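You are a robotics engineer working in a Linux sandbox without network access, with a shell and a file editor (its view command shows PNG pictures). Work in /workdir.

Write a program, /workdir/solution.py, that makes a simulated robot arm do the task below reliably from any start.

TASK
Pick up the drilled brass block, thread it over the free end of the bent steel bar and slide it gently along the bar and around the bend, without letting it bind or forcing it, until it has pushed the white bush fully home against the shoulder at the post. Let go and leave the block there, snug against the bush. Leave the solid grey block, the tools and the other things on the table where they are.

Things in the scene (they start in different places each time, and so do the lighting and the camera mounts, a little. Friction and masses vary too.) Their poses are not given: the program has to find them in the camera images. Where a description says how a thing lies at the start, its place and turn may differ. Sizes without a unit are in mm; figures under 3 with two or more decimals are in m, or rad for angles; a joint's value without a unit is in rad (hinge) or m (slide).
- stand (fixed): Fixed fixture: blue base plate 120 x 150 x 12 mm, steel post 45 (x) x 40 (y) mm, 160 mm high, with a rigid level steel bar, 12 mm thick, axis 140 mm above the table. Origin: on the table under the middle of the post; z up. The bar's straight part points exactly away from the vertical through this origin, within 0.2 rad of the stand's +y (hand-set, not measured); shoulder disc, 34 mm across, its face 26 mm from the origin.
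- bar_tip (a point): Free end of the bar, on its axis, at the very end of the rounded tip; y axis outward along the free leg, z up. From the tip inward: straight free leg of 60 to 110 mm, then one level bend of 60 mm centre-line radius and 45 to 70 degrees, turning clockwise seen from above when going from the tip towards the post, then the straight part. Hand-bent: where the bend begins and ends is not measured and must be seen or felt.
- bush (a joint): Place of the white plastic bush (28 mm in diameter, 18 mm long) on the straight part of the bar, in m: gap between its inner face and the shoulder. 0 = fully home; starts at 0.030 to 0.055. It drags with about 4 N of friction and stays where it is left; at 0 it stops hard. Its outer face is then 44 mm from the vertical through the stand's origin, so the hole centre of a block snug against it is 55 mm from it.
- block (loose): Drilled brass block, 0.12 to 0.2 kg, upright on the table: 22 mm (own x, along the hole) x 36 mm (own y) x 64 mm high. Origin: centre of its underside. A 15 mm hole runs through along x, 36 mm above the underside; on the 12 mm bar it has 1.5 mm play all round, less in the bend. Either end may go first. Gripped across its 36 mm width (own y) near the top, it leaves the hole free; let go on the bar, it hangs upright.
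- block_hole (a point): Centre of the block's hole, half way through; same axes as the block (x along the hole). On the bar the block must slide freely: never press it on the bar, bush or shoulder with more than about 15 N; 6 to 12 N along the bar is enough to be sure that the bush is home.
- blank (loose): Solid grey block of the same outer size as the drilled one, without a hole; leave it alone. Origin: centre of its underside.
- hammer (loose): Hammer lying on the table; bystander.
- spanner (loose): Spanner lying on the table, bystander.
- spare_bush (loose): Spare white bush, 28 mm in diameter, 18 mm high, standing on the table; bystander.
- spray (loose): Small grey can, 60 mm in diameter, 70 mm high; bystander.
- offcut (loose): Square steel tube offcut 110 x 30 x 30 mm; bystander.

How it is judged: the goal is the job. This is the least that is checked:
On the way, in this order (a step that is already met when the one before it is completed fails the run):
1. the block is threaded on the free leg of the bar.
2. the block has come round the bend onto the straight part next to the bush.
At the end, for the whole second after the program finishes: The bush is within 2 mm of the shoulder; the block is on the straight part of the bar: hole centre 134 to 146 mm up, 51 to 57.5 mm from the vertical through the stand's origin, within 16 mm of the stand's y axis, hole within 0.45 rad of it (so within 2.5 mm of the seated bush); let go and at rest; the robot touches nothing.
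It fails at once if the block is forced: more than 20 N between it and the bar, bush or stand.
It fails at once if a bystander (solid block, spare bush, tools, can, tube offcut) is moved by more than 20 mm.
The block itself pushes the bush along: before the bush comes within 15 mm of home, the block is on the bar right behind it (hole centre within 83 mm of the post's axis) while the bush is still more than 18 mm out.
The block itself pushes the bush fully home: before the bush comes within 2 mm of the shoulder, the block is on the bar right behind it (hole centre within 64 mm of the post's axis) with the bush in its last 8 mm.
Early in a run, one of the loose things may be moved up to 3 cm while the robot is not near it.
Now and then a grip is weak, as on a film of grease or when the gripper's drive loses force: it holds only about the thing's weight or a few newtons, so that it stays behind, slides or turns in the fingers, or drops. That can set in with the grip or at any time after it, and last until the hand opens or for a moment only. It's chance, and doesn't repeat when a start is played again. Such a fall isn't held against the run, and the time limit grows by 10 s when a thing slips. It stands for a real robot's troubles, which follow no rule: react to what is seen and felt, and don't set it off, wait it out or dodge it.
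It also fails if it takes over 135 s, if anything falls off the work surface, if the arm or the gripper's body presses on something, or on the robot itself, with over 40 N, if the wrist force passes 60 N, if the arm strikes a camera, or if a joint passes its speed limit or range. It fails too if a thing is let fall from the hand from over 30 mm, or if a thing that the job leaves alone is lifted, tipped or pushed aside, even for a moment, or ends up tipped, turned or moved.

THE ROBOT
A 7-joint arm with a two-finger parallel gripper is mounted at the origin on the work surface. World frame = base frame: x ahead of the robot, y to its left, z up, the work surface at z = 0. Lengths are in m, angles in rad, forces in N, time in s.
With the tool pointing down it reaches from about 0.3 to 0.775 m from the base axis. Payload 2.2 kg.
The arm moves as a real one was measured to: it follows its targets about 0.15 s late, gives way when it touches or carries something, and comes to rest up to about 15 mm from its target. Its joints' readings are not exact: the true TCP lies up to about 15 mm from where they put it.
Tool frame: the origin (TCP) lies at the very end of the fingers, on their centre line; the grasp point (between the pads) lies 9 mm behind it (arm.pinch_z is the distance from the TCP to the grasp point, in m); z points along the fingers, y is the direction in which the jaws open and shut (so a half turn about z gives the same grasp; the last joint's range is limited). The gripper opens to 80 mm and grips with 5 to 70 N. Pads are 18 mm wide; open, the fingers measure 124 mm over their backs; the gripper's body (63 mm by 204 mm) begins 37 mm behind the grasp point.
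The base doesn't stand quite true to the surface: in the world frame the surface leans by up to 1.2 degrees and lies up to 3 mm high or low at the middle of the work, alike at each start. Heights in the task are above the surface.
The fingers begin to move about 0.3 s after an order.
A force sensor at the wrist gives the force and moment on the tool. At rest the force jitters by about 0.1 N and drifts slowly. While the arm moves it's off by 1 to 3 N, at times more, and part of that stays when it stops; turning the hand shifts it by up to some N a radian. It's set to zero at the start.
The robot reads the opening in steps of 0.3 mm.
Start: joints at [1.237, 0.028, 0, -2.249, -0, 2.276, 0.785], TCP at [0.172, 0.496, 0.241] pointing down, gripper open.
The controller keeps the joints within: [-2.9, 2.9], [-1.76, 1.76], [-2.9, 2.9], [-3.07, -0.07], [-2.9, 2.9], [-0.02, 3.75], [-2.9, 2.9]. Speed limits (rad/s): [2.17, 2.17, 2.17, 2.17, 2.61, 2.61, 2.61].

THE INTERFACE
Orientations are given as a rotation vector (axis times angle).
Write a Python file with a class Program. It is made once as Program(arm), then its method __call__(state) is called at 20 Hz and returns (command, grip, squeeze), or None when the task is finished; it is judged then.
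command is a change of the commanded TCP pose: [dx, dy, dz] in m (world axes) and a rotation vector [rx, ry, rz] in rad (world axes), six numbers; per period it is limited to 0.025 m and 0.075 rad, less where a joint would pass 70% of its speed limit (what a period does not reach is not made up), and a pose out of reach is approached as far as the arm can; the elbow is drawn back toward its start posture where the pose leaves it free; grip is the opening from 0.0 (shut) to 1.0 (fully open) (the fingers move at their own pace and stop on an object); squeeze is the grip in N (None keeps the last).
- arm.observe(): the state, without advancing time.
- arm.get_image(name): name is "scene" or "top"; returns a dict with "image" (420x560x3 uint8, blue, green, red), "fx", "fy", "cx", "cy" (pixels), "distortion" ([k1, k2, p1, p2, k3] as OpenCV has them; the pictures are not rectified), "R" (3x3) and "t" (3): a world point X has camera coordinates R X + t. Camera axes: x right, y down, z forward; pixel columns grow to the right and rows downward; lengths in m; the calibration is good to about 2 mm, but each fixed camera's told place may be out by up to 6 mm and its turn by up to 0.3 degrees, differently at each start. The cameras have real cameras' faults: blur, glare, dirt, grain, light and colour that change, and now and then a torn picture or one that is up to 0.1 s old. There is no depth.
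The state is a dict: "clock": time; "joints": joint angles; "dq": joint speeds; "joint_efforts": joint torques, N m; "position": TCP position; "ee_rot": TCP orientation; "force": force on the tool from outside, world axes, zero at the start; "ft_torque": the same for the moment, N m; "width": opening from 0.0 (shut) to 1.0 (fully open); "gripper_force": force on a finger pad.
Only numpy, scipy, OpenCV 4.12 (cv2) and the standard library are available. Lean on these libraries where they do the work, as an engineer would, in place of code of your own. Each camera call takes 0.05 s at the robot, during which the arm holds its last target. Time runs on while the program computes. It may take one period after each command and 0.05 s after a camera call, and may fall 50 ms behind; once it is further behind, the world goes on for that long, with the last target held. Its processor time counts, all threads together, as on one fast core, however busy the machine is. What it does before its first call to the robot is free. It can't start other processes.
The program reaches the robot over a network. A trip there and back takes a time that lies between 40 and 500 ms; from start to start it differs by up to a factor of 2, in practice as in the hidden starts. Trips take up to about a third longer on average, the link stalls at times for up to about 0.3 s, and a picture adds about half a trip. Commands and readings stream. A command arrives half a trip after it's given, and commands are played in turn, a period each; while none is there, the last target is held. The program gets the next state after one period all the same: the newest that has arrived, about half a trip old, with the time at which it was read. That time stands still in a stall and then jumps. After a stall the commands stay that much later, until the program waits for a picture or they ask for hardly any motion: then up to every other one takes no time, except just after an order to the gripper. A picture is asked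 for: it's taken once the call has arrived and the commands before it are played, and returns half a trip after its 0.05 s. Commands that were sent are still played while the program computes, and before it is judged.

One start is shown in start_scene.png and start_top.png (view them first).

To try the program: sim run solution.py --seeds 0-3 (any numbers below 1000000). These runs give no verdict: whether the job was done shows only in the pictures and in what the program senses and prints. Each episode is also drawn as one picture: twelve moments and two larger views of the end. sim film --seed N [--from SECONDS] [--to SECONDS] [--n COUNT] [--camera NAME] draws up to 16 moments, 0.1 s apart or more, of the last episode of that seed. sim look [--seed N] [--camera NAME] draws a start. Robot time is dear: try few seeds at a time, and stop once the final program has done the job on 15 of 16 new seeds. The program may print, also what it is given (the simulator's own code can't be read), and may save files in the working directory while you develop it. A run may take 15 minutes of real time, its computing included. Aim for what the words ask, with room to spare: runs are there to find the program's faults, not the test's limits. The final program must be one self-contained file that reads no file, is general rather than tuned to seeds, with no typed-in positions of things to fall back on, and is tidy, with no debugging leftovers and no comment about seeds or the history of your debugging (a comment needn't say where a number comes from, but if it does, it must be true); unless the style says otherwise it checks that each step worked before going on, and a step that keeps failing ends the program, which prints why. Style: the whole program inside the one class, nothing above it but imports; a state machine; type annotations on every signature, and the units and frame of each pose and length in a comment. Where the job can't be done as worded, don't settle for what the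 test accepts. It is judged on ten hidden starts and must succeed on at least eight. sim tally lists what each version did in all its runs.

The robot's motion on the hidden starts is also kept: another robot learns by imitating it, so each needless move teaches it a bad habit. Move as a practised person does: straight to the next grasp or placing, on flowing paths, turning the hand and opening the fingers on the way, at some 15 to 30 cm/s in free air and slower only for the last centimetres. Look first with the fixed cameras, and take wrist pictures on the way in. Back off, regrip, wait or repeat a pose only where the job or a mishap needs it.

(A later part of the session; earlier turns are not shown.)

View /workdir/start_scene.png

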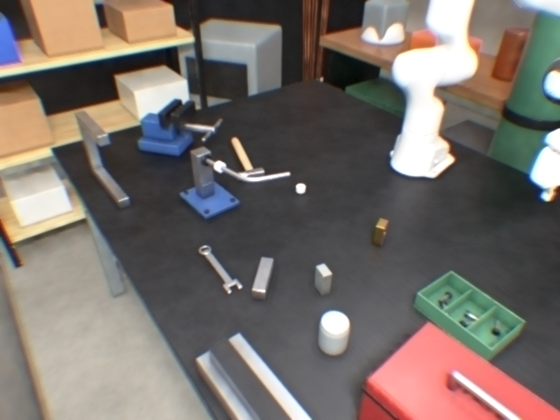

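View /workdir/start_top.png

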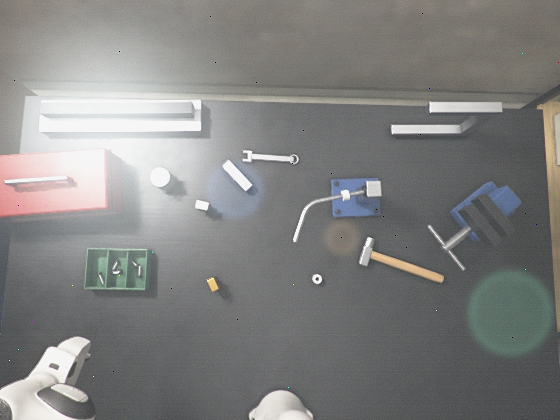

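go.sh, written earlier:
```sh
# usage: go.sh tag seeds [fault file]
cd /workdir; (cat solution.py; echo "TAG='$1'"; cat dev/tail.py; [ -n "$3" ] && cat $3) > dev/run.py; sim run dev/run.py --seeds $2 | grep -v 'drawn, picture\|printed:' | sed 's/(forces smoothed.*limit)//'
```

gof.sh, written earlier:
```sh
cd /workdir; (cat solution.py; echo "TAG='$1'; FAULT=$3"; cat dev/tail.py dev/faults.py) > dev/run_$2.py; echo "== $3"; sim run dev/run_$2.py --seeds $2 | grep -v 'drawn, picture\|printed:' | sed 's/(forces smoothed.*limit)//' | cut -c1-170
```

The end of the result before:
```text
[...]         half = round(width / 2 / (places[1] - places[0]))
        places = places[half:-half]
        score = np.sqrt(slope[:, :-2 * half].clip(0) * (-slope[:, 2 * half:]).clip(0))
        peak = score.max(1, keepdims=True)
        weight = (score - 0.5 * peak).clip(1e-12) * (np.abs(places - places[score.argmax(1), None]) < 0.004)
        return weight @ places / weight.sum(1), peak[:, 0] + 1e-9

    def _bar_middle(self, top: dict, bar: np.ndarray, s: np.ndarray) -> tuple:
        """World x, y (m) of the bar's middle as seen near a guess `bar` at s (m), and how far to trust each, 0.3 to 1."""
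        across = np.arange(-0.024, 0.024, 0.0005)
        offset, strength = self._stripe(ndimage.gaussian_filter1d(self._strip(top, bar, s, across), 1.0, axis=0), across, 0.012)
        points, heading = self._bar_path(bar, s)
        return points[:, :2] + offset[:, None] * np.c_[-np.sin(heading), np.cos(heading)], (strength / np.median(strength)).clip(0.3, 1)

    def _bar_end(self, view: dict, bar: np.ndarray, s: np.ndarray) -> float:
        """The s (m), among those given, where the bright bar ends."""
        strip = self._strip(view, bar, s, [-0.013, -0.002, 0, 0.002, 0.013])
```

```bash
cd /workdir && wc solution.py && sed -n 1,420p solution.py
```

```bash
cd /workdir && sed -n 420,800p solution.py
```

```bash
cd /workdir && sed -n '800,$p' solution.py; cat dev/ed.py dev/go.sh dev/gof.sh
```

```text
 1123  8022 67147 solution.py
import itertools
from collections import deque
from typing import Any, Callable, Generator, Optional

import cv2
import numpy as np
from scipy import interpolate, ndimage, optimize, spatial, special
from scipy.spatial.transform import Rotation


class Program:
    """Threads the brass block on the bent bar and pushes the bush home with it.

    A state machine: each state is a generator that yields once a period and returns the next state's name.
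    Lengths are in m, angles in rad, forces in N, times in s. "World" is the base frame; "tool" is the TCP frame.
    A place on the bar is its arc length s (m) from the post's axis, growing towards the tip.
    """

    Steps = Generator[None, None, Any]

    PERIOD = 0.05  # s

    # Arm: modified Denavit-Hartenberg rows (a in m, d in m, alpha in rad), and its position controller.
    LINKS = ((0, 0.333, 0), (0, 0, -np.pi / 2), (0, 0.316, np.pi / 2), (0.0825, 0, np.pi / 2),
             (-0.0825, 0.384, -np.pi / 2), (0, 0, np.pi / 2), (0.088, 0, np.pi / 2))
    WRIST_TO_TCP = 0.2192  # m along tool z; the wrist moment is about the wrist point
    FLANGE_TO_TCP = 0.1122  # m along tool z
    JOINT_RANGE = np.array([[-2.9, -1.76, -2.9, -3.07, -2.9, -0.02, -2.9], [2.9, 1.76, 2.9, -0.07, 2.9, 3.75, 2.9]])  # rad
    JOINT_SPEED = np.array([2.17, 2.17, 2.17, 2.17, 2.61, 2.61, 2.61])  # rad/s
    JOINT_STIFFNESS = np.array([40.0, 30, 50, 25, 35, 25, 10])  # N m/rad
    FLANGE_STIFFNESS = np.array([750.0, 750, 750, 15, 15, 15])  # N/m and N m/rad
    JOINT_FRICTION = np.array([0.7, 0.85, 0.7, 0.85, 0.25, 0.85, 0.45])  # N m, the share that is fed forward

    # Calibration of the cell, fitted to table touches and to pictures of the arm.
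    JOINT_ZERO = np.array([1.7, 10.3, 5.3, -1.2, 13.7, 9.2, 0.0]) * 1e-3  # rad, true angle less reading
    TABLE = np.array([-0.0067, 0.0122, 0.0101])  # world: surface z (m) = TABLE . (1, x, y)
    CAP_TO_TCP = 0.2888  # m along tool z from the round grey cap on the wrist
    CAP_RADIUS = 0.0325  # m

    CUBE = np.array(list(itertools.product((-0.5, 0.5), repeat=3)))  # corners of a unit box about its centre

    # Parts, in m.
    BLOCK = np.array([0.022, 0.036, 0.064])  # block frame: x along the hole, z up
    HOLE_HEIGHT = 0.036  # above the block's underside
    PLAY = 0.0015  # of the hole round the bar
    BAR_HEIGHT = 0.140  # above the surface
    POST_HEIGHT = 0.160  # above the surface
    BEND_RADIUS = 0.060
    POST_BEHIND_PLATE = 0.020  # from the plate's middle to the post's axis, along the stand's -y
    HOME = 0.055  # s of the hole's centre when the bush is home

    # Plan, in m.
    GRIP_HEIGHT = 0.047  # TCP above the block's underside
    HOVER_HEIGHT = 0.130  # TCP above the surface at the last look before the grasp
    STAND_OFF = 0.027  # hole's centre beyond the tip while the threading is aimed
    OPEN = 0.058  # jaw gap for grasping and letting go
    FULL_GAP = 0.080  # jaw gap at grip 1.0

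    MAP_CORNER = np.array([0.1, -0.5])  # world x, y (m) of the first cell of the table's map
    MAP_CELL = 0.005  # m
    MAP_CELLS = MAP_CORNER + MAP_CELL * np.moveaxis(np.indices((170, 220)), 0, -1)  # world x, y (m) of each cell

    SQUEEZE = 50.0  # N
    TRIES = {"survey": 4, "find_block": 7, "retrieve": 5, "hover": 10, "grasp": 7, "back_off": 7, "regrip": 5, "ease": 4}

    def __init__(self, arm: Any) -> None:
        self.arm = arm
        normal = np.r_[-self.TABLE[1:], 1.0]
        self.up = normal / np.linalg.norm(normal)  # world: the surface's normal
        self.level = Rotation.from_rotvec(np.cross([0, 0, 1], self.up))  # world z to the surface's normal

        self.hand_shift = np.zeros(3)  # world, m: where the top camera sees the hand, less where the joints put it
        self.scene_shift = np.zeros(3)  # scene camera frame, m: brings that camera into line with the top one
        self.bar = np.zeros(6)  # world x, y of the post (m), heading (rad), straight (m), bend (rad), s of the tip (m)
        self.bush_touch = 0.0  # s (m) of the hole's centre where the block meets the bush
        self.block = np.zeros(3)  # world x, y (m) and yaw (rad) of the standing block
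        self.scene_bias = np.zeros(3)  # the same as the scene camera sees it, less as the top camera does
        self.overview = {}  # the last top picture with the arm out of the way
        self.may_have_toppled = False
        self.hole_height = self.HOLE_HEIGHT  # m above the table; less if a toppled block is stood on its other end
        self.stray = (np.zeros(3), np.eye(3))  # world: centre (m) and axes of a block that cannot be picked straight up
        self.hole = np.zeros(3)  # tool frame, m: the hole's centre while the block is held
        self.flip = 0.0  # rad, 0 or +-pi: hand yaw less the bar's heading
        self.s = 0.0  # m: commanded place of the hole on the bar
        self.speed = 0.0  # m/s along the bar, towards the post
        self.felt_shift = np.zeros(3)  # world, m: where the bar is felt, less where it was seen
        self.felt_turn = 0.0  # rad about the vertical, likewise
        self.tare = np.zeros(6)  # world, N and N m: wrist reading with nothing touched
        self.wrenches = deque(maxlen=8)  # world, N and N m: the latest wrist readings
        self.track = deque(maxlen=6)  # world, m: the latest TCP positions
        self.firm_at = 0.0  # s: when the pads last pressed firmly
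        self.last_stop = np.inf  # m: s where the push last ended short of home
        self.visits = dict.fromkeys(self.TRIES, 0)

        state = arm.observe()
        self._read(state)
        self.start, self.start_joints = self.tcp, self.joints  # world (m) and rad: here the arm hides nothing
        self.goal, self.goal_turn = self.tcp, self.turn  # world: wanted TCP pose (m, rotation)
        self.aimed, self.aimed_turn = self.goal, self.goal_turn  # world: the last goal with its trim
        self.sent, self.sent_turn = state["position"].copy(), Rotation.from_rotvec(state["ee_rot"])  # controller's target
        self.sent_joints = self.joints  # rad: about the joint angles of that target
        self.trim = np.zeros(6)  # world, m and rad: learnt correction of the target
        self.lean = np.zeros(7)  # -1 to 1: which way each joint was last asked to move
        self.trail = deque(maxlen=40)  # the latest (goal, goal_turn, trim)
        self.delay = 10  # periods from a command to the reading of its effect
        self.gap = self.FULL_GAP  # m: ordered jaw gap

        self.state = "survey"
        self.steps = self._enter(self.state)

    def __call__(self, state: dict) -> Optional[tuple]:
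        self._read(state)
        while self.state != "done":
            try:
                next(self.steps)
                return self._servo(), self.gap / self.FULL_GAP, self.SQUEEZE
            except StopIteration as result:
                self.state = result.value
                self.steps = self._enter(self.state)
        return None

    def _enter(self, name: str) -> Steps:
        """Runs a state, or gives up if it has been tried too often."""
        if name in self.visits:
            self.visits[name] += 1
            if self.visits[name] > self.TRIES[name]:
                print(f"Giving up: '{name}' was tried {self.TRIES[name]} times.")
                return "done"
        return (yield from getattr(self, "_state_" + name)())

    def _trouble(self, why: str, following: str) -> str:
        print(f"{self.clock:5.1f} s, {self.state}: {why}")
        return following

    # ---------------------------------------------------------------- states

    def _state_survey(self) -> Steps:
        """Finds the bar, the bush and the block with both cameras."""
        before = self.clock
        top, scene = self._look("top"), self._look("scene")
        self.delay = int(np.clip(((self.clock - before) / 2 + 0.1) / self.PERIOD, 6, 16))
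        if not self._find_bar(top):
            return self._trouble("the bar is not seen clearly", "survey")
        self._align_scene(scene)
        yield
        return self._locate_block(top, self._shifted(scene))

    def _state_find_block(self) -> Steps:
        """Takes the open hand out of the top camera's way and looks for a block that was lost."""
        self.gap = self.OPEN
        if np.linalg.norm(self.goal - self.start) > 0.01:
            back = self.goal - self.goal_turn.apply([0, 0, 0.08])
            yield from self._move([back, self._above(back, 0.32), self.start], self._hand_down(1.2))
        yield from self._wait(0.2)
        return self._locate_block(self._look("top"), self._look("scene"))

    def _state_retrieve(self) -> Steps:
        """Picks up a block that has toppled or stands close to the bar, and stands it on a clear spot."""
        centre, axes = self.stray
        standing, clutter = axes[:, 2] @ self.up > 0.9, self._map_clutter()
        plan = self._plan_pick(centre, axes, clutter)
        if plan is None:
            return self._trouble("the block lies out of reach", "find_block")
        grip, turn, width = plan
        self.gap, self.may_have_toppled = width + self.OPEN - self.BLOCK[1], True
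        back, near = grip - turn.apply([0, 0, 0.085]), grip - turn.apply([0, 0, 0.035])
        high = self._above(back, 0.19)
        wide = (self.goal + high) * [0.6, 0.6, 0] + [0, 0, 0.24]  # keeps a leaning wrist away from the base
        yield from self._move([wide if self.goal[2] > 0.2 else self._above(self.goal, 0.19), high], turn, turn_rate=0.6)
        if standing:
            yield from self._move([back], turn, 0.12)
            before = self.block
            if not self._see_block_again() or self.block is not before:
                return self._trouble("the block is not where it was", "hover")
        yield from self._move([back, back, near], turn, 0.12)
        yield from self._settle()
        self._zero_wrist()
        if not (yield from self._move([grip], turn, 0.04, self._bumped)) or not (yield from self._close(width)):
            yield from self._open(self.BLOCK[1])
            return self._trouble("the block was not gripped", "find_block")

        held = self.turn.inv().apply(centre - self.tcp) * [1, 0, 1], turn.inv() * Rotation.from_matrix(axes)
        place, place_turn = self._plan_place(*held, clutter)
        legs = (([back, back, high], turn), ([self._above(place, 0.23), self._above(place, 0.16)], place_turn),
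                ([place + 0.02 * self.up], place_turn))
        for way, leg_turn in legs:
            if not (yield from self._move(way, leg_turn, 0.18, lambda: self._lost(width), turn_rate=0.6)):
                stayed = standing and np.linalg.norm(self.tcp - grip) < 0.04
                return self._trouble("the block slipped out", "hover" if stayed else "find_block")
        yield from self._put_down(0.028, width)
        axes = (place_turn * held[1]).as_matrix()
        if abs(axes[:, 2] @ self.up) < 0.9:
            return "find_block"
        if not standing:
            self.hole_height = self.HOLE_HEIGHT if axes[2, 2] > 0 else self.BLOCK[2] - self.HOLE_HEIGHT
        self.block = np.r_[(place + place_turn.apply(held[0]))[:2], np.arctan2(axes[1, 0], axes[0, 0])]
        return "hover"

    def _state_hover(self) -> Steps:
        """Goes over the block, sees where the hand truly is and whether the block is still there."""
        self.gap = self.OPEN
        turn, over = self._grasp_turn(), self._above(self.block, self.HOVER_HEIGHT)
        away = over - self._bar_path(self.bar, self.bar[5] - 0.03)[0]
        for _ in range(4):
            if self._crowding(over, turn) > 0:
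                over = over + 0.015 * away / np.linalg.norm(away)
        if self.goal[2] < 0.1:
            yield from self._move([self.goal - self.goal_turn.apply([0, 0, 0.07]), over], turn, straight=0.03, turn_rate=0.6)
        else:
            yield from self._move([over + [0, 0, 0.08 * (np.linalg.norm(over - self.goal) > 0.1)], over], turn)
        if not self._see_block_again():
            return self._trouble("the block is not where it was", "find_block")
        if not self._see_hand():
            return self._trouble("the wrist is not seen", "hover")
        if max(self._crowding(self._above(self.block, height), turn) for height in (self.GRIP_HEIGHT, 0.07, 0.095)) > 0.04:
            self.stray = self._resting(self.block)
            return self._trouble("the bar is in the hand's way", "retrieve")
        return "grasp"

    def _state_grasp(self) -> Steps:
        """Comes down on the block and grips it across its width, above the hole."""
        turn = self._hand_down(self._nearest_yaw(self.block[2], self._yaw()))
        grip = self._above(self.block, self.GRIP_HEIGHT)
        self._zero_wrist()
        way = [grip + 0.08 * self.up, grip + 0.06 * self.up, grip + 0.03 * self.up, grip]
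        self.may_have_toppled = True
        retry = "hover" if self.visits["grasp"] % 2 else "find_block"
        if not (yield from self._move(way, turn, 0.12, self._bumped)):
            return self._trouble("the hand met something on the way down", retry)
        if not (yield from self._close(self.BLOCK[1])):
            yield from self._open(self.BLOCK[1])
            return self._trouble("the fingers did not close on the block", retry)
        self.hole = self.turn.inv().apply(self._above(self.block, self.hole_height) - self.tcp) * [1, 0, 1]
        self.felt_shift, self.felt_turn = np.zeros(3), 0.0
        return "carry"

    def _state_carry(self) -> Steps:
        """Lifts the block and swings it in line with the free leg."""
        self.s = self.bar[5] + self.STAND_OFF
        heading = self.bar[2] + self.bar[4]
        self.flip = self._nearest_yaw(heading, self._yaw()) - heading
        start, turn = self.goal, self._pose_on_bar(self.s)[1]
        if (yield from self._move(self._way_to_tip(start), turn, 0.22, lambda: self._lost() or self._weak(), straight=0.05)):
            return "aim"
        if not self._lost():
            return self._trouble("the grip is weak", "set_down")
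        if self.tcp[2] - start[2] < 0.04:
            return self._trouble("the block stayed behind", "hover")
        return self._trouble("the block fell", "find_block")

    def _state_set_down(self) -> Steps:
        """Puts a badly held block back where it stood, to grip it afresh."""
        grip = self._above(self.block, self.GRIP_HEIGHT)
        legs = []
        if np.linalg.norm((self.goal - grip)[:2]) > 0.008:
            outside = self.goal + (self._way_to_tip(grip)[2] - self.goal) * (self._place() < self.bar[5] + 0.06)
            legs.append([outside, self._way_to_tip(grip)[1], grip + 0.11 * self.up])
        if self.goal[2] - grip[2] > 0.02:
            legs.append([grip + 0.018 * self.up])
        turn = self._grasp_turn() if legs else self.goal_turn
        for way in legs:
            if not (yield from self._move(way, turn, 0.2, self._lost)):
                break
        else:
            yield from self._put_down(self.goal[2] - grip[2], self.BLOCK[1])
            return "hover"
        if self.tcp[2] - grip[2] < 0.04:
            return self._trouble("the block stayed behind", "hover")
        return self._trouble("the block fell", "find_block")

    def _state_aim(self) -> Steps:
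        """In front of the tip: sees once more where the hand truly is."""
        yield from self._wait(0.2)
        if not self._see_hand():
            print("The wrist is not seen at the tip; going by the earlier picture.")
        return "thread"

    def _state_thread(self) -> Steps:
        """Feeds the hole over the tip, giving way to it."""
        self.speed, stuck = 0.0, 0.0
        for _ in range(6):
            self._feed(0.011, np.inf, feel=False)
            yield
        self._zero_wrist()
        while self._place() > self.bar[5] - 0.002:
            if self._lost():
                return self._trouble("the block fell", "find_block")
            if self._weak() and self.s > self.bar[5] + 0.012:
                return self._trouble("the grip is weak", "set_down")
            stuck = stuck + self.PERIOD if self._resistance() > 2.5 and self._progress() < 0.001 else 0.0
            if stuck > 1.0 or np.linalg.norm(self._wrench()[:3]) > 13:
                return self._trouble("the tip missed the hole", "back_off")
            self._feed(0.011, 6.0)
            yield
        return "slide"

    def _state_back_off(self) -> Steps:
        """After a miss: draws back and moves the hole to where the tip was felt on the block's face."""
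        force, moment = np.split(np.mean(self.wrenches, axis=0) - self.tare, 2)
        outward = self._outward(self.bar[5])
        lever = self.turn.apply(self.hole + [0, 0, self.WRIST_TO_TCP]) - outward * self.BLOCK[0] / 2  # wrist to hole's mouth
        touch = np.cross(outward, moment - np.cross(lever, force)) / max(force @ outward, 1.0)  # world, m, from the mouth
        off_line = self.tcp - self._pose_on_bar(self._place())[0]
        self.s = self.bar[5] + self.STAND_OFF
        yield from self._move([self._pose_on_bar(self.s)[0]], self.goal_turn, 0.05)
        if self.visits["back_off"] % 3 == 0:
            return "set_down"
        reach = np.linalg.norm(touch) + 1e-9
        self.felt_shift = self.felt_shift + off_line + touch / reach * np.clip(reach - 0.002, 0.004, 0.010)
        yield from self._move([self._pose_on_bar(self.s)[0]], self.goal_turn, 0.05)
        return "thread"

    def _state_slide(self) -> Steps:
        """Follows the bar round the bend, up to the bush."""
        bend_start, bend_end = self.bar[3] - 0.012, self.bar[3] + self.bar[4] * self.BEND_RADIUS + 0.015
        stuck = 0.0
        while self._place() > self.bush_touch + 0.008:
            if self._lost():
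                return self._trouble("the block slipped from the fingers", "regrip")
            if self._weak(0.3) and self._place() < self.bar[5] - 0.02:
                return self._trouble("the grip is weak", "regrip")
            stuck = stuck + self.PERIOD if self._resistance() > 4.0 and self._progress() < 0.001 else 0.0
            if stuck > 1.0 or np.linalg.norm(self._wrench()[:3]) > 13:
                return self._trouble("the block binds", "ease")
            self._feed(0.020 if bend_start < self.s < bend_end or self.s < self.bush_touch else 0.028, 7.0)
            yield
        return "seat"

    def _state_ease(self) -> Steps:
        """Takes the push off a block that binds and lets it settle on the bar."""
        self.s, self.speed = self._place() + 0.002, 0.0
        for _ in range(25):
            self._feed(0.0, 7.0)
            yield
        return "slide"

    def _state_seat(self) -> Steps:
        """Pushes the bush along until it stops hard."""
        firm = 0.0
        while firm < 0.25:
            if self._lost() or self._place() < self.HOME - 0.015:
                return self._trouble("the block slid in the fingers", "regrip")
            if self._weak(0.3):
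                return self._trouble("the grip is weak", "regrip")
            if np.linalg.norm(self._wrench()[:3]) > 15:
                break
            firm = firm + self.PERIOD if self._resistance() > 8.0 and self._progress() < 0.0004 else 0.0
            self._feed(np.interp(self._place() - self.HOME, [0.008, 0.022], [0.005, 0.016]), 10.0)
            yield
        if self._place() > self.HOME + 0.006 and abs(self._place() - self.last_stop) > 0.003:
            self.last_stop = self._place()
            return self._trouble("the block stops short of home", "ease")
        return "release"

    def _state_release(self) -> Steps:
        """Lets go, lifts the hand clear and checks where the block hangs."""
        yield from self._let_go()
        seen = self._see_hanging(self._look("scene"))
        if seen is None:
            return self._trouble("the bush was felt to stop at home, but the picture does not show the block", "done")
        if seen > self.HOME + 0.013:
            return self._trouble("the block hangs short of home", "regrip")
        print(f"{self.clock:5.1f} s: the bush is home and the block hangs against it.")
        return "done"

    def _state_regrip(self) -> Steps:
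        """Opens the hand, sees where the block hangs on the bar and grips it afresh."""
        if self.gap == 0:
            yield from self._let_go()
        seen = self._see_hanging(self._look("scene"))
        if seen is None:
            return self._trouble("the block is not seen on the bar", "find_block" if self.s > self.bar[5] - 0.04 else "regrip")
        self.s, self.speed = max(seen, self.HOME), 0.0
        self.hole = np.array([0.0, 0.0, self.GRIP_HEIGHT - self.HOLE_HEIGHT])
        self.felt_shift, self.felt_turn = self.felt_shift * [1, 1, 0], 0.0
        grip, turn = self._pose_on_bar(self.s)
        grip = grip - self.PLAY * self.up  # the block hangs by the top of its hole
        self._zero_wrist()
        way = [grip + 0.085 * self.up] * 2 + [grip + 0.03 * self.up, grip]
        free = yield from self._move(way, turn, 0.10, self._bumped)
        if free:
            yield from self._settle()
        self._zero_wrist()
        if not free or not (yield from self._close(self.BLOCK[1])):
            yield from self._let_go()
            return self._trouble("the block was not gripped", "regrip")
        self.hole[2] = np.clip(self.hole[2] + (self.tcp - grip) @ self.up, 0.007, 0.015)
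        self.tare[2] -= 1.5  # N: about the block's weight
        return "slide"

    # ---------------------------------------------------------------- moves

    def _move(self, way: list, turn: Rotation, speed: float = 0.25, stop: Optional[Callable[[], bool]] = None,
              straight: float = 0.0, turn_rate: float = 0.9) -> Steps:
        """Sweeps the TCP along a Bezier curve with the control points `way` (world, m) at about `speed` (m/s).

        After the first `straight` (m) the hand swings to `turn` (world) at up to about `turn_rate` (rad/s).
        Returns False if `stop` cut the move short.
        """
        def shares(count: int) -> np.ndarray:
            phase = (np.arange(count) + 0.5) / count
            speeds = np.sin(np.pi / 2 * (np.minimum(phase, 1 - phase) / min(0.5, 11 / count)).clip(0, 1)) ** 2
            return np.cumsum(speeds) / speeds.sum()
        curve = interpolate.BPoly(np.array([self.goal, *way])[:, None], [0, 1])
        knots = np.linspace(0, 1, 80)
        lengths = np.r_[0, np.cumsum(np.linalg.norm(np.diff(curve(knots), axis=0), axis=1) + 1e-9)]
        first, sweep = self.goal_turn, (turn * self.goal_turn.inv()).as_rotvec()
        lead_in = int((straight / speed + 0.25) / self.PERIOD) if straight else 0
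        count = 9 + int(max(lengths[-1] / speed / self.PERIOD, lead_in + np.linalg.norm(sweep) / turn_rate / self.PERIOD))
        for gone, turned in zip(shares(count), np.r_[np.zeros(lead_in), shares(count - lead_in)]):
            if stop and stop():
                if stop == self._bumped:
                    self.goal, self.goal_turn = self.tcp, self.turn
                return False
            self.goal = curve(np.interp(gone * lengths[-1], lengths, knots))
            self.goal_turn = Rotation.from_rotvec(turned * sweep) * first
            yield
        return True

    def _wait(self, seconds: float) -> Steps:
```

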